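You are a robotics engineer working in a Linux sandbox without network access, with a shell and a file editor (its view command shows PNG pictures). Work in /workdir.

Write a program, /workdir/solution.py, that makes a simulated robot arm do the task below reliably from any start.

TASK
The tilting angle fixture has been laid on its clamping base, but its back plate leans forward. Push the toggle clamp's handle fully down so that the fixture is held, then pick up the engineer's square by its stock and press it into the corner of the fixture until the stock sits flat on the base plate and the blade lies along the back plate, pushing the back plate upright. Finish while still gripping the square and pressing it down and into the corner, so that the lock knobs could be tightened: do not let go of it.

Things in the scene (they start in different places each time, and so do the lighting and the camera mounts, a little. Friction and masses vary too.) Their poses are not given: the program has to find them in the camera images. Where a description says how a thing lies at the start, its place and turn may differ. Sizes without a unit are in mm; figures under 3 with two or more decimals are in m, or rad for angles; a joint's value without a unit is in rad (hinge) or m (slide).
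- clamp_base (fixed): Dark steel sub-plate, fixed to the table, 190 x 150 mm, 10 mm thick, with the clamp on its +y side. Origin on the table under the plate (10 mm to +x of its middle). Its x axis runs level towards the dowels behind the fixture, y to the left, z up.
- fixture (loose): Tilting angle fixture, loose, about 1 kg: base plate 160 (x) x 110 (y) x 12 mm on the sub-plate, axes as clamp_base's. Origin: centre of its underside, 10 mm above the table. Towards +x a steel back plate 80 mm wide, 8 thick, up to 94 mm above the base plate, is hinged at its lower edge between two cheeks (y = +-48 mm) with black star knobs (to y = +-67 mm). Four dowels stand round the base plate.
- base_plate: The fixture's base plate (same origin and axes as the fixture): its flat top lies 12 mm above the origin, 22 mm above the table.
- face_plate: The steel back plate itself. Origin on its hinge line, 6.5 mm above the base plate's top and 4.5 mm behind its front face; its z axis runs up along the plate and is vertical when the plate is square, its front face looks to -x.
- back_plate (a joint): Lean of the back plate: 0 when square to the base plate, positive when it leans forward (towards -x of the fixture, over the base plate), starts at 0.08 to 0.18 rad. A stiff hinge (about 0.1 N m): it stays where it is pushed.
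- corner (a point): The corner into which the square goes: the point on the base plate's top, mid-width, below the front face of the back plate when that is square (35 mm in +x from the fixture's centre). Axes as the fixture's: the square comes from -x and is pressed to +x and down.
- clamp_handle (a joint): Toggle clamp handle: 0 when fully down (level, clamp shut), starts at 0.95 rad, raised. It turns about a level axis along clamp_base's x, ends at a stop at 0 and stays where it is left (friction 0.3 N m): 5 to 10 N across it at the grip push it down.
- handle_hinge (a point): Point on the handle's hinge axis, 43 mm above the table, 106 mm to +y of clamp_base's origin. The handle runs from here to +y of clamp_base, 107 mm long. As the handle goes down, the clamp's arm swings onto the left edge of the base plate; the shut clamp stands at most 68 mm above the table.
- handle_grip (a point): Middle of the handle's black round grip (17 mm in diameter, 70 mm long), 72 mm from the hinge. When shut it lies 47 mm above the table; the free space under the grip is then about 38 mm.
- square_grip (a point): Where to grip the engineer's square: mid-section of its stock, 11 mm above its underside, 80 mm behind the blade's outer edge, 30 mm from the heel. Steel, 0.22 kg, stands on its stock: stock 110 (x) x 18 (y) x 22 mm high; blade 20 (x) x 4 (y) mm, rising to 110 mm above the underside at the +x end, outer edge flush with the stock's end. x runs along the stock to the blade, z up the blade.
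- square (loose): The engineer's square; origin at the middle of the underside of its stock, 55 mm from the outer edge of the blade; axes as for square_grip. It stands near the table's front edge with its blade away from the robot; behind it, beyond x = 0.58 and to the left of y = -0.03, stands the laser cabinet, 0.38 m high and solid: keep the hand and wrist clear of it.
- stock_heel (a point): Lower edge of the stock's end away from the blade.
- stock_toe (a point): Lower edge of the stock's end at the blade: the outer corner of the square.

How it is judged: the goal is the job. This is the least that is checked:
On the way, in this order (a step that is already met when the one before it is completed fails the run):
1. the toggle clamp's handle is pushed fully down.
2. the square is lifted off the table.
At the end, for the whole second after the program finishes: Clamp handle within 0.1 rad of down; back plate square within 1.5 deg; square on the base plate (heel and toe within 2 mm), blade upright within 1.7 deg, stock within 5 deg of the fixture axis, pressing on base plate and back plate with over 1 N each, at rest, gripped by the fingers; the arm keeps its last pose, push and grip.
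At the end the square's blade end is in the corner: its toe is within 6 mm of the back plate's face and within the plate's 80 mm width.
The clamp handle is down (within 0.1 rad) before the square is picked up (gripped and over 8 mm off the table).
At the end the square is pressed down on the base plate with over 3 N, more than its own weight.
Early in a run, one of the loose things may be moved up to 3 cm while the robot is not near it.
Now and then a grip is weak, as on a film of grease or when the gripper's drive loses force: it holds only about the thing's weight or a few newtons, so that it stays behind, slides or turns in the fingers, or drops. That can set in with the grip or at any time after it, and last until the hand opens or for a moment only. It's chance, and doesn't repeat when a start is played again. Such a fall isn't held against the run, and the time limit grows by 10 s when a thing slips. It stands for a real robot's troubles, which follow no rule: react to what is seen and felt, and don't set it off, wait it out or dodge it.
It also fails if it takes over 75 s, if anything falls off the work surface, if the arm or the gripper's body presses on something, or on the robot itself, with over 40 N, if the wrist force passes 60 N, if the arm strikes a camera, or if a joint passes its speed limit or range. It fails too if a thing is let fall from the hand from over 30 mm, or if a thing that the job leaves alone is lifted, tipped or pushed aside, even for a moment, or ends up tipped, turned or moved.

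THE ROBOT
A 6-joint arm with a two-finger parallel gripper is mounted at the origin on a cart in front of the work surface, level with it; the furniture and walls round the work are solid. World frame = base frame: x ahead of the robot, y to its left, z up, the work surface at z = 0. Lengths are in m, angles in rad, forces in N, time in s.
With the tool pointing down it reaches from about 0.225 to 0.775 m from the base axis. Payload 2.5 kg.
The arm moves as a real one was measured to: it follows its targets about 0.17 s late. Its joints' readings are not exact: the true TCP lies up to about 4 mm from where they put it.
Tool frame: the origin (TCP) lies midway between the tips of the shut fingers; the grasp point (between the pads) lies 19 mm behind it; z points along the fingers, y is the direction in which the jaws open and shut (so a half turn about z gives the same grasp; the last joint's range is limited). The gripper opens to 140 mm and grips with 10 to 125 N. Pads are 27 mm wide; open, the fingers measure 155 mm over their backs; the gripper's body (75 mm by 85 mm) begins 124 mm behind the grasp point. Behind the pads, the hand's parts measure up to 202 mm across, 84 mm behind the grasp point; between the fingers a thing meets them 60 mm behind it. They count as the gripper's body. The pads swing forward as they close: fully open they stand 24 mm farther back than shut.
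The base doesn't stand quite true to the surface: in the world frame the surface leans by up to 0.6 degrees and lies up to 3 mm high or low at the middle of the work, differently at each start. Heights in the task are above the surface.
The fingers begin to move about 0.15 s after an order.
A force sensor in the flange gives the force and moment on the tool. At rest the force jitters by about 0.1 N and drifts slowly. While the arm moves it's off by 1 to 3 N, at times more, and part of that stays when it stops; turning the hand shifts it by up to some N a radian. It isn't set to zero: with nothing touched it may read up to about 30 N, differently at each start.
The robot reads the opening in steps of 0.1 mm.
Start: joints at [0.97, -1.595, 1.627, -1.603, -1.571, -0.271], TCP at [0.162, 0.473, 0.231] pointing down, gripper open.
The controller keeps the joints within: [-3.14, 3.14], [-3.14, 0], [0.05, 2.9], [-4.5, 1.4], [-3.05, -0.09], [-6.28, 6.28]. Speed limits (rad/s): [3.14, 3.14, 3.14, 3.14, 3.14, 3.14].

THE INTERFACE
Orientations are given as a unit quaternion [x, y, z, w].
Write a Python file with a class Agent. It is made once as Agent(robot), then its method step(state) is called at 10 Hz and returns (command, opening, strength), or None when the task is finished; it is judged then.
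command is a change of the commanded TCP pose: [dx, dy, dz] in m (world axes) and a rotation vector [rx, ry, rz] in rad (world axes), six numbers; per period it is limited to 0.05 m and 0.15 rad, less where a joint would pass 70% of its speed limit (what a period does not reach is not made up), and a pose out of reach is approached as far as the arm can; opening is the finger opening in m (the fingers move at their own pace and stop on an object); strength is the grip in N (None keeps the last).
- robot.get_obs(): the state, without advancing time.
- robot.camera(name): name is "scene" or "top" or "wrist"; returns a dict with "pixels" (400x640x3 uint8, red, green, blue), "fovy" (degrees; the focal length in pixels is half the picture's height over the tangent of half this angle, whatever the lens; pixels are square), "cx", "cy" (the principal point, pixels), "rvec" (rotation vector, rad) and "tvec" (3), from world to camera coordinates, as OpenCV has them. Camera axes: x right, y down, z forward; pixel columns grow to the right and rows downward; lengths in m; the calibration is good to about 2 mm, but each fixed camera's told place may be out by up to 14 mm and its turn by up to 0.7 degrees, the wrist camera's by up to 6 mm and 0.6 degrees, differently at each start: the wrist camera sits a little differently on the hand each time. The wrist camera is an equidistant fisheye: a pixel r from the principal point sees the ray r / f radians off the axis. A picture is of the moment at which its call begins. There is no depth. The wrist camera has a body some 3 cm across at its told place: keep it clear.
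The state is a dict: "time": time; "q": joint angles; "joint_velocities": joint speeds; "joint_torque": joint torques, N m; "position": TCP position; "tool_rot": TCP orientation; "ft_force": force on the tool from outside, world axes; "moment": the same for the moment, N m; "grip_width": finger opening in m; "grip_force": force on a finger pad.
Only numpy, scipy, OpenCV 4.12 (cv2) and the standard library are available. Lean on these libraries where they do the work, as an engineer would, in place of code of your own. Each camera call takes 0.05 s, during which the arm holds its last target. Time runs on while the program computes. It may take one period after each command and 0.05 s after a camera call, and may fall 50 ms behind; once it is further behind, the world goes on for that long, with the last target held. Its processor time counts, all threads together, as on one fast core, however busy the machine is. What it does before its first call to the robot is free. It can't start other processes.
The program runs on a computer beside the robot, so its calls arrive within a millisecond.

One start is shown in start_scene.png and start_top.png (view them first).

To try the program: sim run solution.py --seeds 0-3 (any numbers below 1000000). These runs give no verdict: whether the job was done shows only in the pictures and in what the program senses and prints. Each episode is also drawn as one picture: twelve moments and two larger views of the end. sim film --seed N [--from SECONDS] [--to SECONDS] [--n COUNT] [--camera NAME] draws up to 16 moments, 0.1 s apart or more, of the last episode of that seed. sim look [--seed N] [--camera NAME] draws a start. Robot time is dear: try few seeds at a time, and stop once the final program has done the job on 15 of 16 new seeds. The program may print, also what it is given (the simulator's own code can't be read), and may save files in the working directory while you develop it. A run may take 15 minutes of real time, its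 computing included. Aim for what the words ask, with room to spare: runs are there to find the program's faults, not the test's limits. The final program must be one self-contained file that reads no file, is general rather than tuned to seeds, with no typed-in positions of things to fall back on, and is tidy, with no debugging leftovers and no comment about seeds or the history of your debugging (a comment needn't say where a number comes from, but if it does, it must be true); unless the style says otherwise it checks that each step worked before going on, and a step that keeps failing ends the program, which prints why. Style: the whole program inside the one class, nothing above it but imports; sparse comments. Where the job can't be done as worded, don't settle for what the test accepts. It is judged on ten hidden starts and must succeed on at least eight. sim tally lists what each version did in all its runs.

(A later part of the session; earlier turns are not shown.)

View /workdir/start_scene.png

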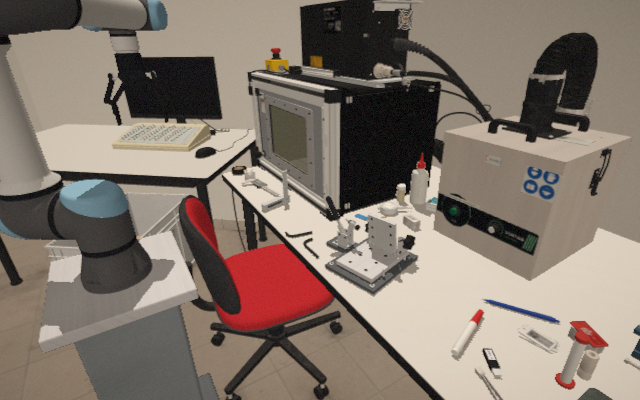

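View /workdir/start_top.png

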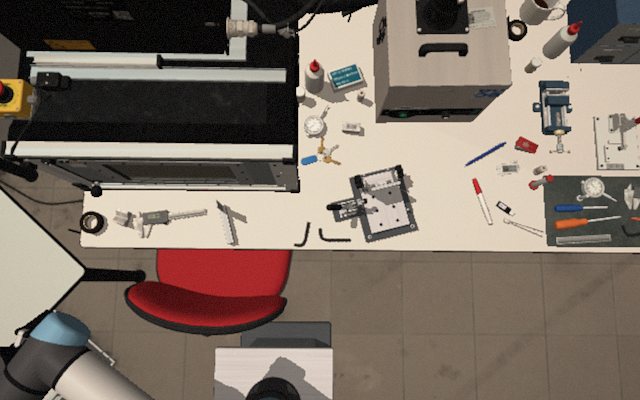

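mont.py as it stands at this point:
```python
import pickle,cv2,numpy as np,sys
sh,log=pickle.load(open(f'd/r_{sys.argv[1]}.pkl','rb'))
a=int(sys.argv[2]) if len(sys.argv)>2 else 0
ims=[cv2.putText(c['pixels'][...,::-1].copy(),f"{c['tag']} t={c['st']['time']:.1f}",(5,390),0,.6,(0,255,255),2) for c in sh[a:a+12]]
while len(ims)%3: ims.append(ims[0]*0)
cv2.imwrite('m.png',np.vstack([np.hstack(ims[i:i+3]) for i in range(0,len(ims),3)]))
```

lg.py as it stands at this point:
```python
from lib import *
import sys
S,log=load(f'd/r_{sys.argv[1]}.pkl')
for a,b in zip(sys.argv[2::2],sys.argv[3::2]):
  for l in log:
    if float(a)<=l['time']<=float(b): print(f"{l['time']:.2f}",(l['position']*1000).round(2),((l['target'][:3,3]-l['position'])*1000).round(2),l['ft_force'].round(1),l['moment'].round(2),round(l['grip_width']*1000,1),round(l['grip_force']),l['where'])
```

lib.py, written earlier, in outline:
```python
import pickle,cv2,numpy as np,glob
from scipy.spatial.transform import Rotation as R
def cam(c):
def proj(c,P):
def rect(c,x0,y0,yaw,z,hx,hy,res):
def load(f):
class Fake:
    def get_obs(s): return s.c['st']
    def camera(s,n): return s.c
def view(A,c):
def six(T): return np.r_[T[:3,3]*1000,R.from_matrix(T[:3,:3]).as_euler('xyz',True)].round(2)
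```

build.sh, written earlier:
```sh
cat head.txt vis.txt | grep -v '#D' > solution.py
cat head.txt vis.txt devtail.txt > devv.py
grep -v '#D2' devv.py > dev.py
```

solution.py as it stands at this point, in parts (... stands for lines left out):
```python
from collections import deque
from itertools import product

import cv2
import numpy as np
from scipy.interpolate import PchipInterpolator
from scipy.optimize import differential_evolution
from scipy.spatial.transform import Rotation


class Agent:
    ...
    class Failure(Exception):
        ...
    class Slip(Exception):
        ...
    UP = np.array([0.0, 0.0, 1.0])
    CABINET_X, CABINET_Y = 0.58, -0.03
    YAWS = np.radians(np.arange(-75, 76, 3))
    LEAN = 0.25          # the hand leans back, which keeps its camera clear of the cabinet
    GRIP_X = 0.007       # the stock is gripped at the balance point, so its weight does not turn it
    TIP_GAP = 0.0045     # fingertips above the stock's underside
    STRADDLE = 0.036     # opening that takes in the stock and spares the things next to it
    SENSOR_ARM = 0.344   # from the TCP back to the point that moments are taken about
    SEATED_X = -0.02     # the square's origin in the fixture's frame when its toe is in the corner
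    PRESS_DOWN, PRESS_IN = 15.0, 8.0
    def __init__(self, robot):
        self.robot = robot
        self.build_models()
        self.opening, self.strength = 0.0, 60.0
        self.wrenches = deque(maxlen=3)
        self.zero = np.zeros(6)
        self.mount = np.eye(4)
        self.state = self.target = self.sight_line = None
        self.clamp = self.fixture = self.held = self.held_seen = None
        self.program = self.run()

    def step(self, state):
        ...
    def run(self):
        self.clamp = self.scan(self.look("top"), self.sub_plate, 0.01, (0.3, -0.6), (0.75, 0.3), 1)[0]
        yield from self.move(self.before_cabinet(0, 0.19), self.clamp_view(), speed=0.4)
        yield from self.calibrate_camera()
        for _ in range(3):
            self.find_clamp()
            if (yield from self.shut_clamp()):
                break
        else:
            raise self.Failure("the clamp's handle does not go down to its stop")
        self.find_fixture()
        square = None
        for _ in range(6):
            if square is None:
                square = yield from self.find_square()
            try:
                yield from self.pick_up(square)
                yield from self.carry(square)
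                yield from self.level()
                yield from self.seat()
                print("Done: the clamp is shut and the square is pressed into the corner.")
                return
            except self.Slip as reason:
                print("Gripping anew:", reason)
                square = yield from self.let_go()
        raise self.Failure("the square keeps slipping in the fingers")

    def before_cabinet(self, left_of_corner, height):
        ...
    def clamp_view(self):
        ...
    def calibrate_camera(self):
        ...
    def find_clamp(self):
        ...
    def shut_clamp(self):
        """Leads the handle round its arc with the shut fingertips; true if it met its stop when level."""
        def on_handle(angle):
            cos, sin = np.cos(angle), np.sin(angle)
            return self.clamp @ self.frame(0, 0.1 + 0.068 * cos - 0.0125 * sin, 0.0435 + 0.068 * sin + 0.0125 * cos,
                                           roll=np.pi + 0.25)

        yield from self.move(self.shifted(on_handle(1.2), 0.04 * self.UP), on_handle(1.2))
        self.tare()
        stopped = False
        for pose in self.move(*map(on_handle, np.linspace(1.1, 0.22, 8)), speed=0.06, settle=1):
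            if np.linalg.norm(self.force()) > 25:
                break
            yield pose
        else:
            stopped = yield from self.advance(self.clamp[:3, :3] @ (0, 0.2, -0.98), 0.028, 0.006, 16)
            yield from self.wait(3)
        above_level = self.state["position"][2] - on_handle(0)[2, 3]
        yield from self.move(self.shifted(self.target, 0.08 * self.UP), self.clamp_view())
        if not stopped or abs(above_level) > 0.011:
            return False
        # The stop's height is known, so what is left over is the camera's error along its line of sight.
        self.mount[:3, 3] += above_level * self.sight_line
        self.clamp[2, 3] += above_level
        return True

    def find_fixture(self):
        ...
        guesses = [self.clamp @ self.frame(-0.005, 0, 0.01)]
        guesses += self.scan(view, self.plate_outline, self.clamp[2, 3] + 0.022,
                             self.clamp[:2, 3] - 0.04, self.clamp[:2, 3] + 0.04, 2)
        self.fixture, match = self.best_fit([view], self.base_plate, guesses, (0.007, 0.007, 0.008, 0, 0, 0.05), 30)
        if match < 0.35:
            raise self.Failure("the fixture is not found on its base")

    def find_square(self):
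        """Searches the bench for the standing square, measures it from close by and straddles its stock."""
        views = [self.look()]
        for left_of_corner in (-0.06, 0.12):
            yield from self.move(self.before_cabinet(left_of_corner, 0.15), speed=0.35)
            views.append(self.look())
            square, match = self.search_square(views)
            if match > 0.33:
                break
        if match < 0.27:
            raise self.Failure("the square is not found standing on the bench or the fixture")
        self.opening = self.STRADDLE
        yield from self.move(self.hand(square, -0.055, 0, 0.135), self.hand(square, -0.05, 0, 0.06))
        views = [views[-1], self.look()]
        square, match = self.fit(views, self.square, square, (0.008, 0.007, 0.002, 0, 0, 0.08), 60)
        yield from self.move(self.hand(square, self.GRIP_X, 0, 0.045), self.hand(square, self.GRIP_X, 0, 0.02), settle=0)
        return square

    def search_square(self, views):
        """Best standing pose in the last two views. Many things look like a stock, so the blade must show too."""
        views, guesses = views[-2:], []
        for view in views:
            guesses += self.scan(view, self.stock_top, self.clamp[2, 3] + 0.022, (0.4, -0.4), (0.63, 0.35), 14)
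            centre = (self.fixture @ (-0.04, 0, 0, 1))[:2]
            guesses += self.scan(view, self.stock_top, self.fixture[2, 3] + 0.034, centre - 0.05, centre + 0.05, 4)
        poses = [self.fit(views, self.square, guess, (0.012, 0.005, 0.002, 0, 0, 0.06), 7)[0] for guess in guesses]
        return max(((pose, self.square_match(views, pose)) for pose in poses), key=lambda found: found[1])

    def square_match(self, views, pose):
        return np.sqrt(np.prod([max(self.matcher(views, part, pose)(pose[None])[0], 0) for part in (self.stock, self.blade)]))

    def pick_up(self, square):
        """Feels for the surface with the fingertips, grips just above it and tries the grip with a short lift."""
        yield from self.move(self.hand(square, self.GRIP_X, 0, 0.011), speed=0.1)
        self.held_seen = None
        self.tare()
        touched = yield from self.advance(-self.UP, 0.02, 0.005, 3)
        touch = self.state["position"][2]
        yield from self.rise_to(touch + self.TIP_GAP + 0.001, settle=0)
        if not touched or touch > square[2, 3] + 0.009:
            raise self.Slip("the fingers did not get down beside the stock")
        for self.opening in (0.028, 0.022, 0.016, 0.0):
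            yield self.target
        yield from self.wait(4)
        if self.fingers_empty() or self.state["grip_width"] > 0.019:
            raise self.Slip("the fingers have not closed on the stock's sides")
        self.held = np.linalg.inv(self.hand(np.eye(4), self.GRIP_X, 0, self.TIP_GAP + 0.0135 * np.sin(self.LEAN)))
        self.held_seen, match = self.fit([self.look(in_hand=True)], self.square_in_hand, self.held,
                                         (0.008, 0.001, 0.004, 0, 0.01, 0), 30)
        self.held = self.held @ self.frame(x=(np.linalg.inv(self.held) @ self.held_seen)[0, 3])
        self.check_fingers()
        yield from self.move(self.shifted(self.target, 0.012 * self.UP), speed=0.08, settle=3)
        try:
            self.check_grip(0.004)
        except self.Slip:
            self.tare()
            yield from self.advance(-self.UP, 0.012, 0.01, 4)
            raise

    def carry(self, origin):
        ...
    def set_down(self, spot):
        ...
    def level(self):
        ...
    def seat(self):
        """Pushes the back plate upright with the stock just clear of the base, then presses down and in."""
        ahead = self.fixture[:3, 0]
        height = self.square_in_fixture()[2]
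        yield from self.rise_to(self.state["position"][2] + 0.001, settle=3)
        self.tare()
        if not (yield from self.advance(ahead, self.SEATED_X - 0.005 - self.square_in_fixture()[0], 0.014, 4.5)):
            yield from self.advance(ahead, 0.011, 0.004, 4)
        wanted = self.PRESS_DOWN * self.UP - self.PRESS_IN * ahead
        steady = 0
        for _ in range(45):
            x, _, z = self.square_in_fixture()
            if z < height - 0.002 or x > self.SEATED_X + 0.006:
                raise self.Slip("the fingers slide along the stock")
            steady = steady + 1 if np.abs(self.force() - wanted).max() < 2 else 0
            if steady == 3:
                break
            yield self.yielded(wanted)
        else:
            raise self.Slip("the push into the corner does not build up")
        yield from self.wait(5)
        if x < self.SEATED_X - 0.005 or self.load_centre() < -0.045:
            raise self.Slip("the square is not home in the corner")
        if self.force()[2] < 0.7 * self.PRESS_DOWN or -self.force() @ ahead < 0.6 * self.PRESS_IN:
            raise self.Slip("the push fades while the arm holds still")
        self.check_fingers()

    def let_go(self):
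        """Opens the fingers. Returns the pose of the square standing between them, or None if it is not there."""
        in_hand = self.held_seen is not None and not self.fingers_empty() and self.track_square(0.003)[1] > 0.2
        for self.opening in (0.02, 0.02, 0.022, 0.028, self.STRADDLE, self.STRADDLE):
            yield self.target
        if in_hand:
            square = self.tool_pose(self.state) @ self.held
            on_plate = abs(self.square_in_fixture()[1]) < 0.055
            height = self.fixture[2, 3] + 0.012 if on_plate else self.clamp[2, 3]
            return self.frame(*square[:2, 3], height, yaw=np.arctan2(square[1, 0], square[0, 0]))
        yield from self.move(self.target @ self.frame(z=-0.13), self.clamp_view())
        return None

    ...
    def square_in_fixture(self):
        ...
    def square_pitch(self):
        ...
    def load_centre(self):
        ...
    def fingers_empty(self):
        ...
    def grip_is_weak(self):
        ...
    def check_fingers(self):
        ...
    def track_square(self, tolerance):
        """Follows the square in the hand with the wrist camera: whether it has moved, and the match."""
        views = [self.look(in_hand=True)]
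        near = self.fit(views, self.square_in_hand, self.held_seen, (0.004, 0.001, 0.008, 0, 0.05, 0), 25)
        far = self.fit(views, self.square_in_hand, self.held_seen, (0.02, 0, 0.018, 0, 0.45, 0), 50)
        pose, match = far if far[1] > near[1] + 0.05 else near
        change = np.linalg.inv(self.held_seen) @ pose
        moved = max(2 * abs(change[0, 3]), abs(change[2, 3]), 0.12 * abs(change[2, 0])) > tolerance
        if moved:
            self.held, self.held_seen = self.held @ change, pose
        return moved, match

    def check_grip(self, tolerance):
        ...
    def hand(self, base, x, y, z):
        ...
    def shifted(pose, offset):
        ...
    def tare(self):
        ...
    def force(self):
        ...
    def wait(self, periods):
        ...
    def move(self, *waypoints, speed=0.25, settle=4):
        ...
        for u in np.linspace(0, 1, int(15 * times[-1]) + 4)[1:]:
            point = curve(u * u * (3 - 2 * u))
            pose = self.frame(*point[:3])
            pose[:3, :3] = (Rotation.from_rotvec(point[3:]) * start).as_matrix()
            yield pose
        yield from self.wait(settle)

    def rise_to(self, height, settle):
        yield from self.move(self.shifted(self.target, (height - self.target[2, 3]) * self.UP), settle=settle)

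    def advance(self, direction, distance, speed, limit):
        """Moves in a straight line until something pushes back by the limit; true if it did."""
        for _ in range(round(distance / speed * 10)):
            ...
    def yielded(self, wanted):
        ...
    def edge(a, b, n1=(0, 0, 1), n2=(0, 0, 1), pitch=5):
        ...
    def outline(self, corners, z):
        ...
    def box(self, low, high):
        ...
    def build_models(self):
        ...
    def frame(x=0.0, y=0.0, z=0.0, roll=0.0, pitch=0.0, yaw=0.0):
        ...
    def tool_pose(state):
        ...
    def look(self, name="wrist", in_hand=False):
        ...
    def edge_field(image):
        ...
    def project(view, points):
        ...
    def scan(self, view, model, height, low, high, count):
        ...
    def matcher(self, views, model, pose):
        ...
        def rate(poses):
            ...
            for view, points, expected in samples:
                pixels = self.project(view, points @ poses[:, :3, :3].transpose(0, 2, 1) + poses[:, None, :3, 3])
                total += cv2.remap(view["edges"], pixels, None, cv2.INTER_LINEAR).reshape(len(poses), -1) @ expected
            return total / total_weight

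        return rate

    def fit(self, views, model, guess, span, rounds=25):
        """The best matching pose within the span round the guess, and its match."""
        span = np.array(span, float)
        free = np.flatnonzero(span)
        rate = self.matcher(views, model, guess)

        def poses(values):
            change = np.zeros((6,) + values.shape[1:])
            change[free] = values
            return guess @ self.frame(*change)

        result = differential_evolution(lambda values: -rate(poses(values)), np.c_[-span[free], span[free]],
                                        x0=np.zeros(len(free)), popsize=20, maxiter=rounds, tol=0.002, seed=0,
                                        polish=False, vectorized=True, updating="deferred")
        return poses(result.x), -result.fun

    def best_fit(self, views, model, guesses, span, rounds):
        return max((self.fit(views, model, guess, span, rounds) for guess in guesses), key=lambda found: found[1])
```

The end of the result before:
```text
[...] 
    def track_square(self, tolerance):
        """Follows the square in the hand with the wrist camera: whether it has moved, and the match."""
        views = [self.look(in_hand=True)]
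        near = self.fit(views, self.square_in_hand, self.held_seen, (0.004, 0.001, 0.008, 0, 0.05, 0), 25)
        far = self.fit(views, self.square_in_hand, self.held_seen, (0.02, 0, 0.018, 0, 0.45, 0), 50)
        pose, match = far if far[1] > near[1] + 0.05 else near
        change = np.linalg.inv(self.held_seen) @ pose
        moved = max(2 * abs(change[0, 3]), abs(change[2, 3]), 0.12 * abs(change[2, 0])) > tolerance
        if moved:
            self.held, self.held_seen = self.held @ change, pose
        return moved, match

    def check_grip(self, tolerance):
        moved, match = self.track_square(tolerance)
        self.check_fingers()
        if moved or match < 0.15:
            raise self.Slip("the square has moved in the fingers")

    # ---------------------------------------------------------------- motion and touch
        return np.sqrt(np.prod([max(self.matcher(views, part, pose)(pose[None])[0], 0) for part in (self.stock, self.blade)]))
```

```bash
cd /workdir; python3 mont.py 8485 1; python3 lg.py 57208 29 36 | awk 'NR%2' | cut -c1-130
```

View /workdir/m.png

```text
29.07 [ 501.35 -275.18   32.95] [-0.46  0.35 -0.75] [-0.7 -0.6  2.7] [ 0.11 -0.11  0.03] 14.5 61 level
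29.27 [ 501.36 -275.16   32.93] [-0.47  0.38 -0.98] [-1.9  0.2  5.1] [0.32 0.09 0.07] 14.5 62 level
29.47 [ 501.46 -275.2    32.89] [-0.65  0.49 -1.09] [-2.6  0.2  7.4] [0.45 0.06 0.1 ] 14.5 62 level
29.67 [ 501.47 -275.22   32.87] [-0.7   0.55 -0.56] [-2.8  0.8  8.9] [0.49 0.05 0.11] 14.5 62 seat/rise_to/move
29.87 [ 501.33 -275.08   32.94] [-0.56  0.41  0.93] [ 0.5 -0.9  1.4] [-0.14 -0.3  -0.03] 14.5 61 seat/rise_to/move
30.07 [ 500.65 -274.57   33.31] [ 0.12 -0.09  0.56] [-0.2 -0.6 -5. ] [0.06 0.64 0.01] 14.5 61 seat/rise_to/move/wait
30.27 [ 500.59 -274.52   33.57] [ 1.58 -0.21  0.3 ] [-0.7 -0.7 -5. ] [0.06 0.62 0.02] 14.5 61 seat/advance
30.47 [ 501.47 -274.57   33.6 ] [ 3.49 -0.29  0.26] [-0.7 -0.7 -5.1] [0.04 0.65 0.01] 14.5 61 seat/advance
30.67 [ 504.   -274.68   33.6 ] [ 3.76 -0.31  0.27] [-0.8 -0.6 -5. ] [0.04 0.63 0.01] 14.5 61 seat/advance
30.87 [ 506.77 -274.81   33.6 ] [ 3.79 -0.32  0.27] [-1.7 -1.3 -5.8] [0.05 0.6  0.01] 14.5 61 seat/advance
31.07 [ 509.56 -274.94   33.59] [ 3.79 -0.32  0.27] [-2.  -1.  -5.4] [0.05 0.59 0.02] 14.5 61 seat/advance
31.27 [ 512.36 -275.07   33.59] [ 3.79 -0.32  0.27] [-1.7 -0.8 -4.6] [0.04 0.61 0.01] 14.5 61 seat/advance
31.47 [ 515.16 -275.21   33.6 ] [ 3.78 -0.32  0.27] [-1.  -0.5 -5. ] [0.04 0.6  0.01] 14.5 61 seat/advance
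31.67 [ 517.85 -275.35   33.54] [ 3.89 -0.3   0.33] [-2.4 -0.2 -4.4] [0.06 0.91 0.  ] 14.5 61 seat/advance
31.87 [ 520.57 -275.48   33.55] [ 1.97 -0.21  0.32] [-2.2 -0.7 -4.7] [0.07 0.87 0.02] 14.5 61 seat/advance
32.07 [ 521.96 -275.55   33.54] [ 1.39 -0.19  0.33] [-3.  -1.  -4.6] [0.08 0.88 0.01] 14.5 61 seat/advance
32.27 [ 522.81 -275.59   33.54] [ 1.33 -0.18  0.33] [-2.6 -0.9 -4.7] [0.06 0.89 0.02] 14.5 61 seat/advance
32.47 [ 523.62 -275.63   33.54] [ 1.32 -0.18  0.33] [-2.8 -0.7 -4.6] [ 0.07  0.87 -0.01] 14.5 61 seat/advance
32.67 [ 524.42 -275.66   33.54] [ 1.32 -0.18  0.33] [-2.9 -0.2 -4.3] [0.06 0.88 0.01] 14.5 61 seat/advance
32.87 [ 525.22 -275.7    33.53] [ 1.32 -0.19  0.33] [-2.5 -0.4 -4.1] [0.06 0.88 0.01] 14.5 61 seat/advance
33.07 [ 525.89 -275.74   33.47] [ 1.44 -0.18  0.4 ] [-4.2 -0.3 -4.5] [0.12 1.42 0.03] 14.5 61 seat/advance
33.27 [ 526.47 -275.8    33.39] [ 1.28 -0.12  0.23] [-8.3  0.5 -1.9] [0.34 2.42 0.1 ] 14.5 61 seat
33.47 [ 526.66 -275.89   33.28] [0.83 0.06 0.05] [-14.9   2.    4.2] [0.95 3.94 0.33] 14.5 62 seat
33.67 [ 526.64 -275.92   33.23] [ 0.5   0.22 -0.03] [-15.2   2.2   6.8] [1.09 3.88 0.38] 14.5 62 seat
33.87 [ 526.56 -275.9    33.21] [ 0.35  0.29 -0.18] [-12.1   1.1   5.4] [0.65 3.06 0.24] 14.5 62 seat
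34.07 [ 526.51 -275.88   33.18] [ 0.29  0.32 -0.34] [-10.4   0.6   5.4] [0.49 2.56 0.2 ] 14.5 62 seat
34.27 [ 526.49 -275.88   33.16] [ 0.21  0.39 -0.46] [-10.7   1.2   6.8] [0.56 2.45 0.2 ] 14.5 62 seat
34.47 [ 526.48 -275.86   33.13] [ 0.11  0.44 -0.52] [-10.5   1.    7.7] [0.56 2.34 0.22] 14.5 62 seat
34.67 [ 526.45 -275.86   33.12] [ 0.07  0.47 -0.58] [-9.8  0.6  7.8] [0.46 2.11 0.19] 14.5 62 seat
34.87 [ 526.45 -275.85   33.11] [ 0.02  0.51 -0.65] [-9.5  0.7  8.6] [0.43 1.99 0.19] 14.5 62 seat
35.07 [ 526.44 -275.84   33.1 ] [-0.    0.53 -0.66] [-9.9  0.4  8.6] [0.42 1.92 0.18] 14.5 62 seat/wait
35.27 [ 526.43 -275.84   33.09] [ 0.01  0.52 -0.66] [-9.1  0.6  8.4] [0.35 1.84 0.17] 14.5 62 seat/wait
35.47 [ 526.43 -275.83   33.09] [ 0.01  0.52 -0.66] [-9.1  0.   8.9] [0.36 1.82 0.16] 14.5 62 seat/wait
```

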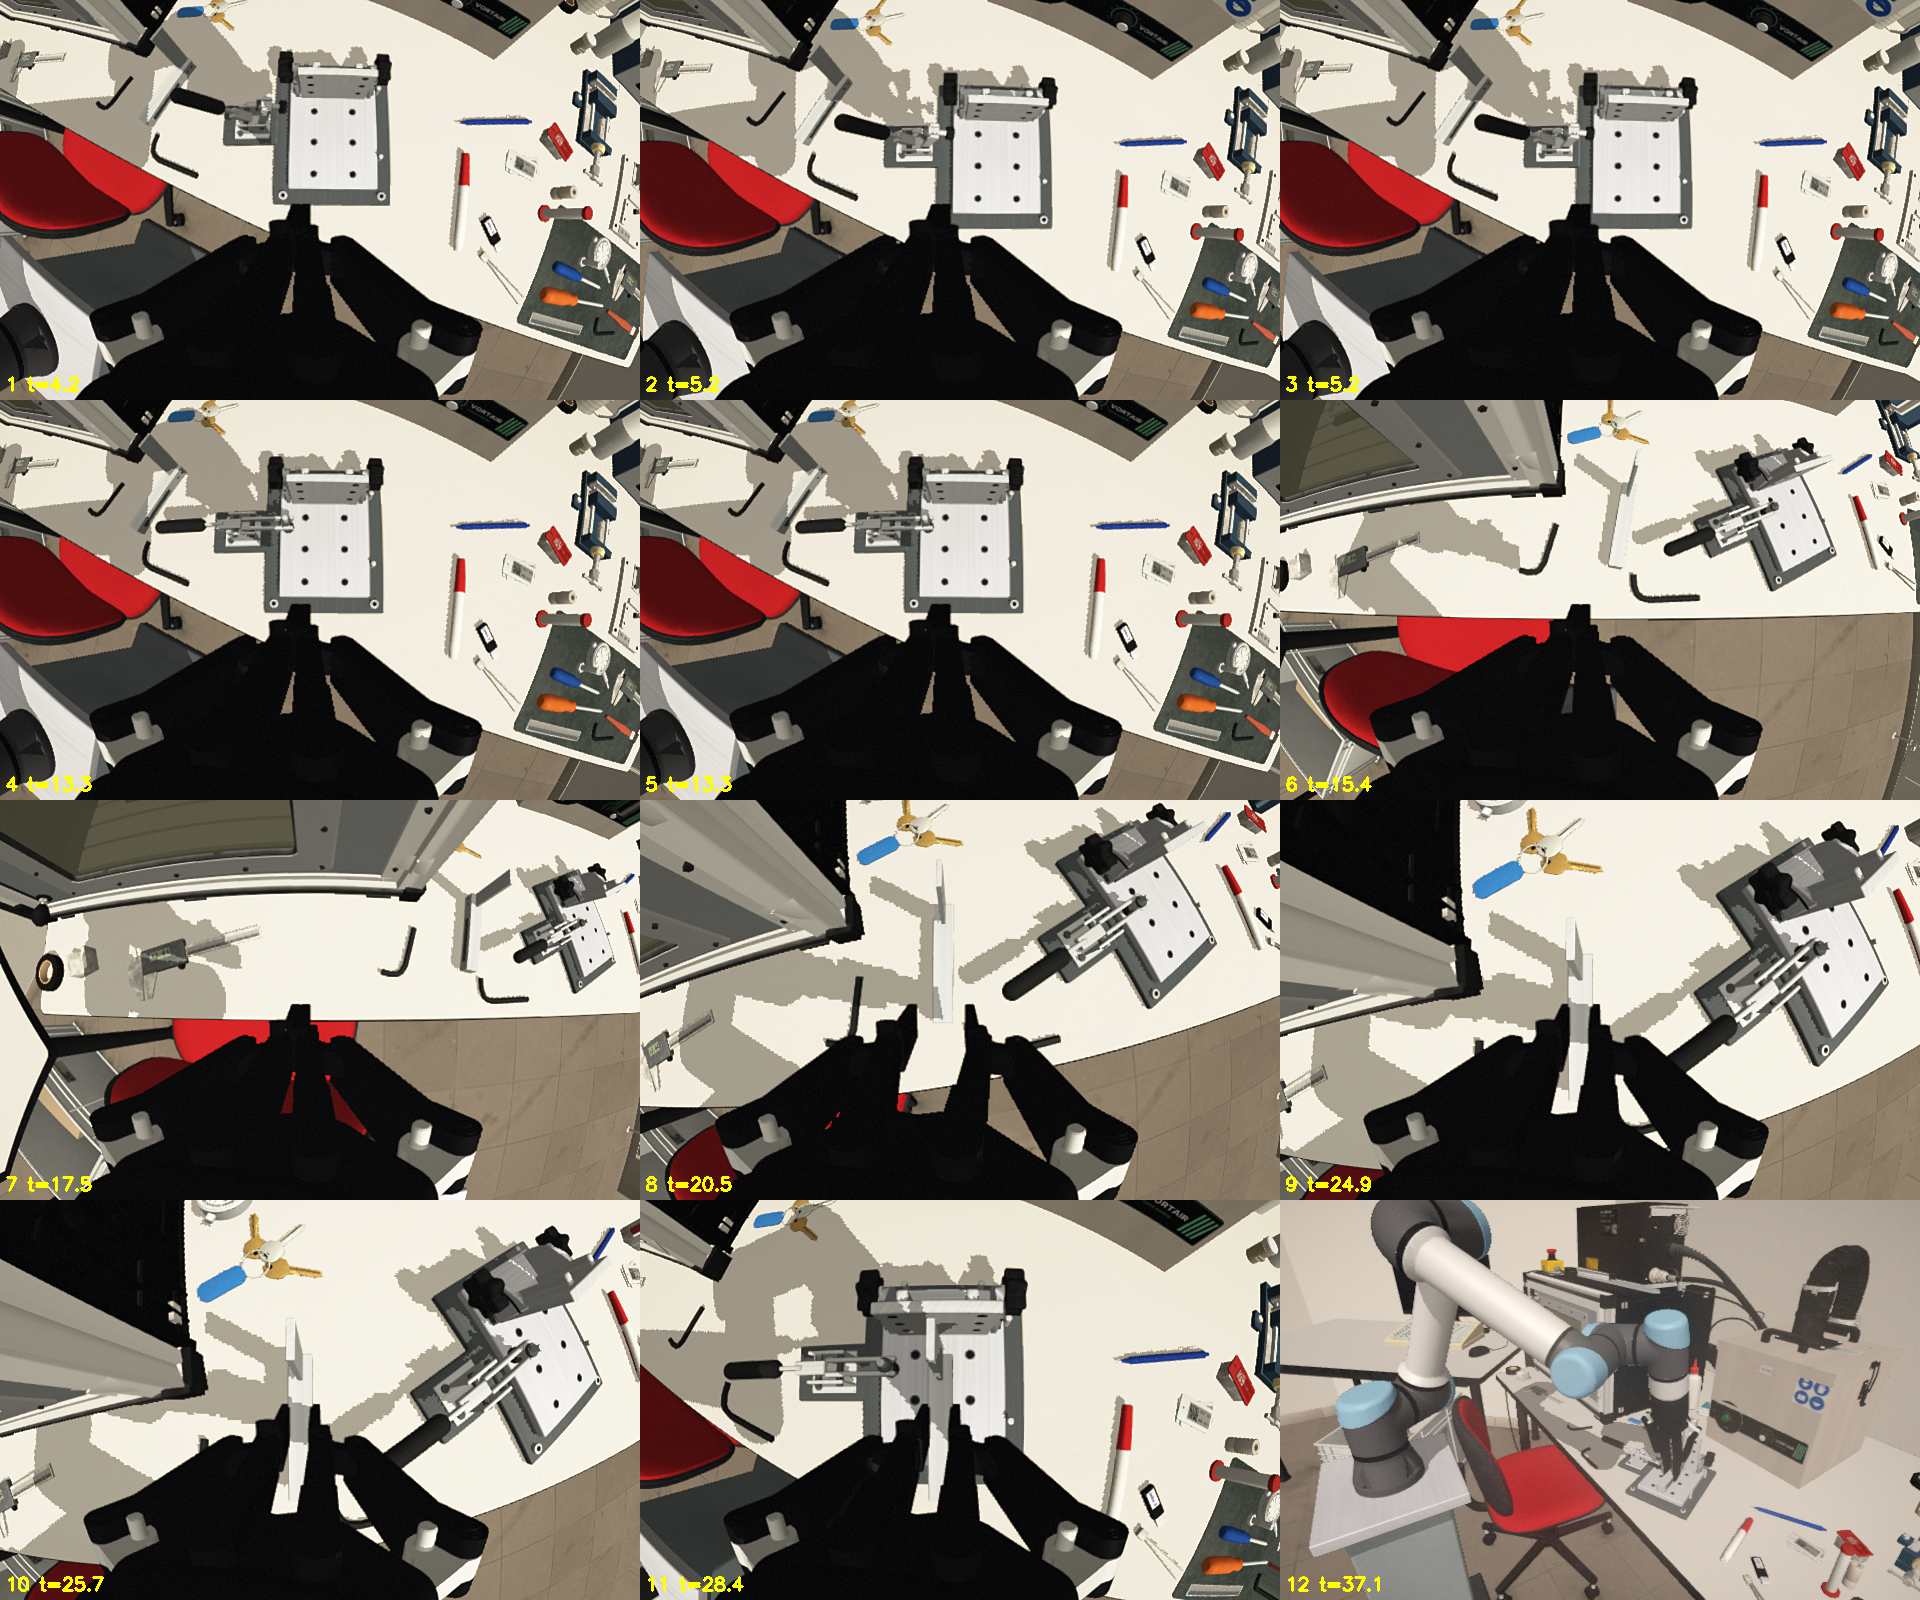

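```bash
cd /workdir; cat > a9.py <<'E'
from lib import *
import solution,sys,time
A=solution.Agent(None);n='8485'
vars(A).update({k:v for k,v in pickle.load(open(f'd/v_{n}.pkl','rb')).items() if k in('mount','clamp','fixture')})
S,log=load(f'd/r_{n}.pkl')
for t in (1,2,5,6,7,8):
    v=view(A,S[t]);p,m=A.search_square([v]);print(t,S[t]['st']['time'],six(p),round(m,2))
for n in ('57208','49504','39165','49977','65122','98937','46757','20737','37479'):
    vars(A).update({k:v for k,v in pickle.load(open(f'd/v_{n}.pkl','rb')).items() if k in('mount','clamp','fixture')})
    S,log=load(f'd/r_{n}.pkl'); vs=[view(A,S[t]) for t in (5,6,7)]
    p,m=A.search_square(vs[:2]); q,_=A.fit(vs[1:],A.square,p,(0.008, 0.007, 0.002, 0, 0, 0.08), 60)
    print(n,round(m,2),[round(A.square_match([v],q),2) for v in vs],round(float(A.matcher([vs[2]],A.square,q)(q[None])[0]),2),[round(float(A.matcher([vs[2]],A.square,q)((q@A.frame(*d))[None])[0]),2) for d in ((.015,0),(0,.01),(0,.018))])
E
python3 a9.py
```

```text
1 4.25 [ 538.61 -134.04   -0.24    0.      0.     -9.36] 0.5
2 5.2 [ 534.63 -142.67   -2.09    0.      0.    -10.31] 0.35
5 13.35 [ 534.15 -145.33   -0.36    0.      0.     -9.31] 0.33
6 15.4 [ 507.91 -201.95   -2.02    0.      0.    -66.21] 0.24
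7 17.4667 [ 533.73 -135.24   -2.08    0.      0.    -10.42] 0.59
8 20.5 [ 522.51 -242.69   -0.95    0.      0.    -64.2 ] 0.32
57208 0.53 [np.float64(0.24), np.float64(0.55), np.float64(0.18)] 0.31 [0.31, 0.03, 0.07]
49504 0.58 [np.float64(0.56), np.float64(0.53), np.float64(0.47)] 0.53 [0.37, 0.04, 0.12]
39165 0.44 [np.float64(0.18), np.float64(0.5), np.float64(0.27)] 0.38 [0.32, 0.02, 0.11]
49977 0.59 [np.float64(0.54), np.float64(0.62), np.float64(0.5)] 0.49 [0.3, 0.05, 0.13]
65122 0.46 [np.float64(0.35), np.float64(0.37), np.float64(0.56)] 0.61 [0.45, 0.06, 0.18]
98937 0.47 [np.float64(0.19), np.float64(0.56), np.float64(0.43)] 0.43 [0.25, 0.03, 0.05]
46757 0.46 [np.float64(0.32), np.float64(0.4), np.float64(0.52)] 0.51 [0.32, 0.07, 0.16]
20737 0.4 [np.float64(0.14), np.float64(0.51), np.float64(0.44)] 0.45 [0.3, -0.05, 0.14]
37479 0.63 [np.float64(0.66), np.float64(0.59), np.float64(0.44)] 0.5 [0.4, 0.09, 0.18]
```

```bash
cd /workdir; python3 - <<'E'
s=open('head.txt').read()
def rep(a,b):
    global s
    assert s.count(a)==1,(s.count(a),a); s=s.replace(a,b)
def between(a,b,new):
    global s
    i=s.index(a); j=s.index(b,i); s=s[:i]+new+s[j:]
rep("15.0, 8.0","18.0, 7.0")
rep('''            if square is None:
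                square = yield from self.find_square()
            try:
''','''            try:
                if square is None:
                    square = yield from self.find_square()
''')
between("    def find_square","    def pick_up",'''    def find_square(self):
        """Searches the bench for the standing square, measures it from close by and straddles its stock."""
        view, square, match = self.look(), None, 0.0
        for left_of_corner in (-0.06, 0.12):
            yield from self.move(self.before_cabinet(left_of_corner, 0.15), speed=0.35)
            earlier, view = view, self.look()
            square, match = max((square, match), self.search_square([earlier, view]), key=itemgetter(1))
            self.note('survey',self.six(square),match)#D
            if match > 0.42:
                break
        if match < 0.27:
            raise self.Failure("the square is not found standing on the bench or the fixture")
        self.opening = self.STRADDLE
        yield from self.move(self.hand(square, -0.055, 0, 0.135), self.hand(square, -0.05, 0, 0.06))
        close = self.look()
        square, _ = self.fit([view, close], self.square, square, (0.008, 0.007, 0.002, 0, 0, 0.08), 60)
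        self.note('square',self.six(square),self.match([close], self.square, square))#D
        if self.match([close], self.square, square) < 0.2:
            raise self.Slip("the square is not where it was seen")
        yield from self.move(self.hand(square, self.GRIP_X, 0, 0.045), self.hand(square, self.GRIP_X, 0, 0.02), settle=0)
        return square

    def search_square(self, views):
        """Best standing pose and its match. Many things look like a stock, so the blade must show too."""
        def refined(guess, rounds):
            pose, _ = self.fit(views, self.square, guess, (0.012, 0.005, 0.002, 0, 0, 0.06), rounds)
            stock, blade = (max(self.match(views, part, pose), 0) for part in (self.stock, self.blade))
            return pose, np.sqrt(stock * blade)

        plate = (self.fixture @ (-0.04, 0, 0, 1))[:2]
        guesses = []
        for view in views:
            guesses += self.scan(view, self.stock_top, self.clamp[2, 3] + 0.022, (0.4, -0.4), (0.63, 0.35), 14)
            guesses += self.scan(view, self.stock_top, self.fixture[2, 3] + 0.034, plate - 0.05, plate + 0.05, 4)
        rough = sorted((refined(guess, 7) for guess in guesses), key=itemgetter(1))
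        return max((refined(pose, 30) for pose, _ in rough[-4:]), key=itemgetter(1))

''')
rep("from itertools import product\n","from itertools import product\nfrom operator import itemgetter\n")
rep("        self.held_seen = None\n        self.tare()","        self.tare()")
rep('''        for self.opening in (0.028, 0.022, 0.016, 0.0):
            yield self.target
        yield from self.wait(4)
''','''        yield from self.move_fingers(0.028, 0.022, 0.016, 0.0)
        yield from self.wait(4)
''')
rep('''        for self.opening in (0.02, 0.02, 0.022, 0.028, self.STRADDLE, self.STRADDLE):
            yield self.target
''','''        self.held_seen = None
        yield from self.move_fingers(0.02, 0.02, 0.022, 0.028, self.STRADDLE, self.STRADDLE)
''')
rep('''    def rise_to''','''    def move_fingers(self, *openings):
        for opening in openings:
            self.opening = opening
            yield self.target

    def rise_to''')
rep("max(2 * abs","max(1.6 * abs")
rep("self.advance(ahead, 0.011, 0.004, 4)","self.advance(ahead, 0.011, 0.0035, 4)")
rep('''        self.clamp = self.fixture = self.held = self.held_seen = None
''','''        self.clamp = self.fixture = None
        self.held = self.held_seen = None   # the square's pose in the tool frame: as used, and as the camera saw it
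''')
open('head.txt','w').write(s)
s=open('vis.txt').read()
rep("key=lambda found: found[1]","key=itemgetter(1)")
rep("    def fit(self","    def match(self, views, model, pose):\n        return self.matcher(views, model, pose)(pose[None])[0]\n\n    def fit(self")
open('vis.txt','w').write(s)
E
sh build.sh
cat > a7.py <<'E'
from lib import *
import solution,sys,time
for n in sys.argv[1:]:
    A=solution.Agent(None)
    vars(A).update({k:v for k,v in pickle.load(open(f'd/v_{n}.pkl','rb')).items() if k in('mount','clamp','fixture')})
    S,log=load(f'd/r_{n}.pkl')
    for k in ((5,6),)+(((11,12),(12,13)) if n=='25788' else ()):
        t=time.process_time();p,m=A.search_square([view(A,S[t]) for t in k]);print(n,k,six(p),round(m,2),round(time.process_time()-t,2))
E
python3 a7.py 8485 57208 49504 39165 49977 65122 98937 46757 20737 37479 25788; sed -n '/edge models/,$p' solution.py
```

```text
8485 (5, 6) [ 541.12 -124.24   -4.34    0.      0.    -17.85] 0.31 1.06
57208 (5, 6) [507.35  88.36   2.88   0.     0.   -10.06] 0.53 1.04
49504 (5, 6) [511.1   93.59   3.29   0.     0.     2.71] 0.58 1.05
39165 (5, 6) [513.91  24.84   2.03   0.     0.   -23.26] 0.47 1.01
49977 (5, 6) [459.98  95.19   0.69   0.     0.    -9.67] 0.59 0.93
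65122 (5, 6) [502.63 -60.37   4.51   0.     0.    -8.26] 0.56 1.02
98937 (5, 6) [471.29  61.51  -6.65   0.     0.   -39.01] 0.5 1.07
46757 (5, 6) [547.34 -89.34  -1.67   0.     0.   -14.55] 0.46 1.03
20737 (5, 6) [513.04   7.76   0.59   0.     0.   -18.12] 0.44 0.91
37479 (5, 6) [474.76  83.17   0.16   0.     0.    26.45] 0.63 0.91
25788 (5, 6) [480.5   20.83   2.66   0.     0.    12.99] 0.55 0.97
25788 (11, 12) [ 453.28 -254.15    1.09    0.      0.      5.98] 0.19 0.94
25788 (12, 13) [ 442.6  -254.16    4.71    0.      0.      6.  ] 0.24 0.97
    # ---------------------------------------------------------------- edge models
    # A model has one row per edge sample: point, tangent, normals of the two faces that meet there.

    @staticmethod
    def edge(a, b, n1=(0, 0, 1), n2=(0, 0, 1), pitch=5):
        a, b = np.array(a, float), np.array(b, float)
        length = np.linalg.norm(b - a)
        count = max(2, round(length / pitch))
        points = a + np.outer((np.arange(count) + 0.5) / count, b - a)
        return np.array([[p / 1000, (b - a) / length, n1, n2] for p in points])

    def outline(self, corners, z):
        return np.concatenate([self.edge((*a, z), (*b, z)) for a, b in zip(corners, corners[1:])])

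    def box(self, low, high):
        edges, axes = [], np.eye(3)
        for i, j, k in ((0, 1, 2), (1, 2, 0), (2, 0, 1)):
            for sj, sk in product((-1, 1), repeat=2):
                a = np.where(sj * axes[j] + sk * axes[k] > 0, high, low)
                b = np.where(axes[i] > 0, high, a)
                edges.append(self.edge(a, b, sj * axes[j], sk * axes[k]))
        return np.concatenate(edges)

    def build_models(self):
        blade = self.box((35, -2, 22), (55, 2, 110))
        self.blade = blade[blade[:, 0, 2] > 0.0225]
        self.stock = self.box((-55, -9, 0), (55, 9, 22))
        self.square = np.concatenate([self.stock, self.blade])
        sides = [self.edge((-55, y, 22), (55, y, 22)) for y in (-9, 9)]
        ends = [self.edge((x, -7, 22), (x, 7, 22), pitch=1.5) for x in (-55, 55)]
        self.stock_top = np.concatenate(sides + ends)
        cross_edges = [self.edge((x, y, z), (x, y + width, z), pitch=0.6)
                       for x, y, z, width in ((55, -2, 110, 4), (35, -2, 110, 4), (55, -9, 22, 6), (-55, 0, 22, 8))]
        self.square_in_hand = np.concatenate([self.blade, *cross_edges, *(side[side[:, 0, 0] > 0.025] for side in sides)])
        self.sub_plate = np.concatenate([
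            self.outline([(85, 75), (27, 75), (27, 143)], 10),
            self.outline([(-27, 143), (-27, 75), (-105, 75), (-105, -75), (20, -75)], 10),
            self.outline([(85, -40), (85, 40)], 10)])
        rims = [[(x + 0.004 * np.cos(a), y + 0.004 * np.sin(a), 0.012), (-np.sin(a), np.cos(a), 0), self.UP, self.UP]
                for x, y, a in product((0.018, -0.022, -0.062), (-0.024, 0.024), np.arange(10) * np.pi / 5)]
        self.plate_outline = self.outline([(-10, 55), (-80, 55), (-80, -55), (20, -55)], 12)
        self.base_plate = np.concatenate([self.plate_outline, rims])
        self.tips = np.concatenate([self.edge((13.5, -7, 0), (13.5, 7, 0), *[(1, 0, 0)] * 2, pitch=1)] + [
            self.edge((13.5, y, 0), (13.5, y, -35), *[(1, 0, 0)] * 2) for y in (-7, 7)])

    # ---------------------------------------------------------------- vision
    # Poses are 4x4 matrices; a small change of one is (x, y, z, roll, pitch, yaw) in its own axes.

    @staticmethod
    def frame(x=0.0, y=0.0, z=0.0, roll=0.0, pitch=0.0, yaw=0.0):
        x, y, z, roll, pitch, yaw = np.broadcast_arrays(x, y, z, roll, pitch, yaw)
        pose = np.zeros(x.shape + (4, 4))
        pose[..., :3, :3] = Rotation.from_euler("xyz", np.stack([roll, pitch, yaw], -1)).as_matrix()
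        pose[..., 3] = np.stack([x, y, z, np.ones(x.shape)], -1)
        return pose

    @staticmethod
    def tool_pose(state):
        pose = np.eye(4)
        pose[:3, :3], pose[:3, 3] = Rotation.from_quat(state["tool_rot"]).as_matrix(), state["position"]
        return pose

    def look(self, name="wrist", in_hand=False):
        """A picture, calibrated in the world's frame or in the tool's."""
        tool = self.tool_pose(self.robot.get_obs())
        shot = self.robot.camera(name)
        extrinsic = np.eye(4)
        extrinsic[:3, :3], extrinsic[:3, 3] = Rotation.from_rotvec(shot["rvec"]).as_matrix(), shot["tvec"]
        if name == "wrist":
            extrinsic = extrinsic @ tool @ self.mount @ (np.eye(4) if in_hand else np.linalg.inv(tool))
        image = cv2.GaussianBlur(shot["pixels"].astype(np.float32), (0, 0), 0.7)
        return {"image": image, "edges": self.edge_field(image), "extrinsic": extrinsic,
                "focal": image.shape[0] / 2 / np.tan(np.radians(shot["fovy"]) / 2),
                "centre": np.array([shot["cx"], shot["cy"]]), "fisheye": name == "wrist"}

    @staticmethod
    def edge_field(image):
        """Edge direction as a doubled-angle vector; its length is near 1 on any clear edge, faint or strong."""
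        gx, gy = (cv2.Sobel(image, cv2.CV_32F, *order, scale=1 / 8) for order in ((1, 0), (0, 1)))
        xx, yy, xy = (cv2.transform(p, np.full((1, 3), 1 / 3)) for p in (gx * gx, gy * gy, gx * gy))
        size = np.sqrt(xx + yy) + 1e-3
        scale = 1 / (size * (cv2.dilate(size, np.ones((5, 5))) + 3))
        return cv2.merge([(xx - yy) * scale, 2 * xy * scale])

    @staticmethod
    def project(view, points):
        rays = points @ view["extrinsic"][:3, :3].T + view["extrinsic"][:3, 3]
        if view["fisheye"]:
            radius = np.hypot(rays[..., 0], rays[..., 1]) + 1e-9
            gain = np.arctan2(radius, rays[..., 2]) / radius
        else:
            gain = 1 / rays[..., 2]
        return (rays[..., :2] * (view["focal"] * gain)[..., None] + view["centre"]).astype(np.float32)

    def scan(self, view, model, height, low, high, count):
        """Best distinct poses in a region for a flat, rectilinear model lying at the given height."""
        cell = 0.003
        xs, ys = (np.arange(a - 0.15, b + 0.15, cell) for a, b in zip(low, high))
        grid = np.stack([*np.meshgrid(xs, ys), np.full((len(ys), len(xs)), height)], -1)
        plan = cv2.remap(view["image"], self.project(view, grid), None, cv2.INTER_LINEAR,
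                         borderMode=cv2.BORDER_REPLICATE)
        field = cv2.split(self.edge_field(plan))
        rim = round(0.15 / cell)
        rows, cols = len(ys) - 2 * rim, len(xs) - 2 * rim
        scores = np.zeros((len(self.YAWS), rows, cols), np.float32)
        for score, yaw in zip(scores, self.YAWS):
            across_x = field[0] * np.float32(np.cos(2 * yaw)) + field[1] * np.float32(np.sin(2 * yaw))
            offsets = np.rint(model[:, 0] @ self.frame(yaw=yaw)[:2, :3].T / cell).astype(int) + rim
            for (i, j), tangent in zip(offsets, model[:, 1]):
                add = np.add if abs(tangent[1]) > 0.5 else np.subtract
                add(score, across_x[j:j + rows, i:i + cols], out=score)
        best, found = scores.max(0), []
        for _ in range(count):
            j, i = np.unravel_index(best.argmax(), best.shape)
            yaw = self.YAWS[scores[:, j, i].argmax()]
            found.append(self.frame(xs[i + rim], ys[j + rim], height - model[0, 0, 2], yaw=yaw))
            best[max(j - 4, 0):j + 5, max(i - 4, 0):i + 5] = -np.inf
        return found

    def matcher(self, views, model, pose):
        """A function that rates poses near this one by how well the model's visible edges match the views (0 to 1)."""
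        placed = model @ pose[:3, :3].T
        placed[:, 0] += pose[:3, 3]
        samples, total_weight = [], 0
        for view in views:
            to_eye = np.linalg.inv(view["extrinsic"])[:3, 3] - placed[:, 0]
            seen = np.einsum("nfk,nk->nf", placed[:, 2:], to_eye).max(1) > 0
            points, tangents = placed[seen, 0], placed[seen, 1]
            along = self.project(view, points + 0.001 * tangents) - self.project(view, points)
            angle = 2 * np.arctan2(along[:, 1], along[:, 0])
            foreshortening = np.linalg.norm(np.cross(tangents, to_eye[seen]), axis=1) / np.linalg.norm(to_eye[seen], axis=1)
            weight = np.minimum(foreshortening + 0.1, 1)
            samples.append((view, model[seen, 0], -(weight * [np.cos(angle), np.sin(angle)]).T.ravel()))
            total_weight += weight.sum()

        def rate(poses):
            total = 0
            for view, points, expected in samples:
                pixels = self.project(view, points @ poses[:, :3, :3].transpose(0, 2, 1) + poses[:, None, :3, 3])
                total += cv2.remap(view["edges"], pixels, None, cv2.INTER_LINEAR).reshape(len(poses), -1) @ expected
            return total / total_weight

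        return rate

    def match(self, views, model, pose):
        return self.matcher(views, model, pose)(pose[None])[0]

    def fit(self, views, model, guess, span, rounds=25):
        """The best matching pose within the span round the guess, and its match."""
        span = np.array(span, float)
        free = np.flatnonzero(span)
        rate = self.matcher(views, model, guess)

        def poses(values):
            change = np.zeros((6,) + values.shape[1:])
            change[free] = values
            return guess @ self.frame(*change)

        result = differential_evolution(lambda values: -rate(poses(values)), np.c_[-span[free], span[free]],
                                        x0=np.zeros(len(free)), popsize=20, maxiter=rounds, tol=0.002, seed=0,
                                        polish=False, vectorized=True, updating="deferred")
        return poses(result.x), -result.fun

    def best_fit(self, views, model, guesses, span, rounds):
        return max((self.fit(views, model, guess, span, rounds) for guess in guesses), key=itemgetter(1))
```

```bash
cd /workdir; sed -i 's/for left_of_corner in (-0.06, 0.12):/for left_of_corner in (-0.06, 0.12, -0.15):/' head.txt
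python3 - <<'E'
s=open('vis.txt').read()
s=s.replace("faces that meet there.\n","faces that meet there.\n    # Corners are given in mm; the models are in m.\n")
open('vis.txt','w').write(s)
E
sh build.sh; grep -n "note(\|#D" solution.py; md5sum solution.py; sim run solution.py --seeds 2000-2007
```

```text
44bca24c131140d176160e0b7d0f1deb  solution.py
seed 2000: stopped at 19.12 s: the force at the wrist passed 60 N (19.12 s, 0.82 s of it while the program computed)
  peaks (forces smoothed over 0.04 s; joint_speed as a share of its limit): {'wrist_N': 66.29, 'joint_speed': 0.37}
seed 2001: ran (38.11 s, 0.86 s of it while the program computed)
  peaks (forces smoothed over 0.04 s; joint_speed as a share of its limit): {'wrist_N': 27.9, 'joint_speed': 0.46}
  printed:
    Done: the clamp is shut and the square is pressed into the corner.
seed 2002: ran (38.49 s, 0.84 s of it while the program computed)
  peaks (forces smoothed over 0.04 s; joint_speed as a share of its limit): {'wrist_N': 26.88, 'joint_speed': 0.34}
  printed:
    Done: the clamp is shut and the square is pressed into the corner.
seed 2003: ran (37.04 s, 0.79 s of it while the program computed)
  peaks (forces smoothed over 0.04 s; joint_speed as a share of its limit): {'wrist_N': 24.11, 'joint_speed': 0.48}
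  printed:
    Done: the clamp is shut and the square is pressed into the corner.
seed 2004: ran (37.93 s, 0.88 s of it while the program computed)
  peaks (forces smoothed over 0.04 s; joint_speed as a share of its limit): {'wrist_N': 24.79, 'joint_speed': 0.34}
  printed:
    Done: the clamp is shut and the square is pressed into the corner.
seed 2005: ran (38.67 s, 0.82 s of it while the program computed)
  peaks (forces smoothed over 0.04 s; joint_speed as a share of its limit): {'wrist_N': 24.18, 'joint_speed': 0.34}
  printed:
    Done: the clamp is shut and the square is pressed into the corner.
seed 2006: ran (48.43 s, 0.88 s of it while the program computed)
  peaks (forces smoothed over 0.04 s; joint_speed as a share of its limit): {'wrist_N': 30.14, 'joint_speed': 0.44}
  printed:
    Gripping anew: the square has moved in the fingers
    Done: the clamp is shut and the square is pressed into the corner.
seed 2007: ran (37.49 s, 0.94 s of it while the program computed)
  peaks (forces smoothed over 0.04 s; joint_speed as a share of its limit): {'wrist_N': 26.73, 'joint_speed': 0.34}
  printed:
    Done: the clamp is shut and the square is pressed into the corner.
seed 2000 drawn, picture: /workdir/pics/film_30_2000.png
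seed 2001 drawn, picture: /workdir/pics/film_30_2001.png
seed 2002 drawn, picture: /workdir/pics/film_30_2002.png
seed 2003 drawn, picture: /workdir/pics/film_30_2003.png
seed 2004 drawn, picture: /workdir/pics/film_30_2004.png
seed 2005 drawn, picture: /workdir/pics/film_30_2005.png
seed 2006 drawn, picture: /workdir/pics/film_30_2006.png
seed 2007 drawn, picture: /workdir/pics/film_30_2007.png
8 run
```

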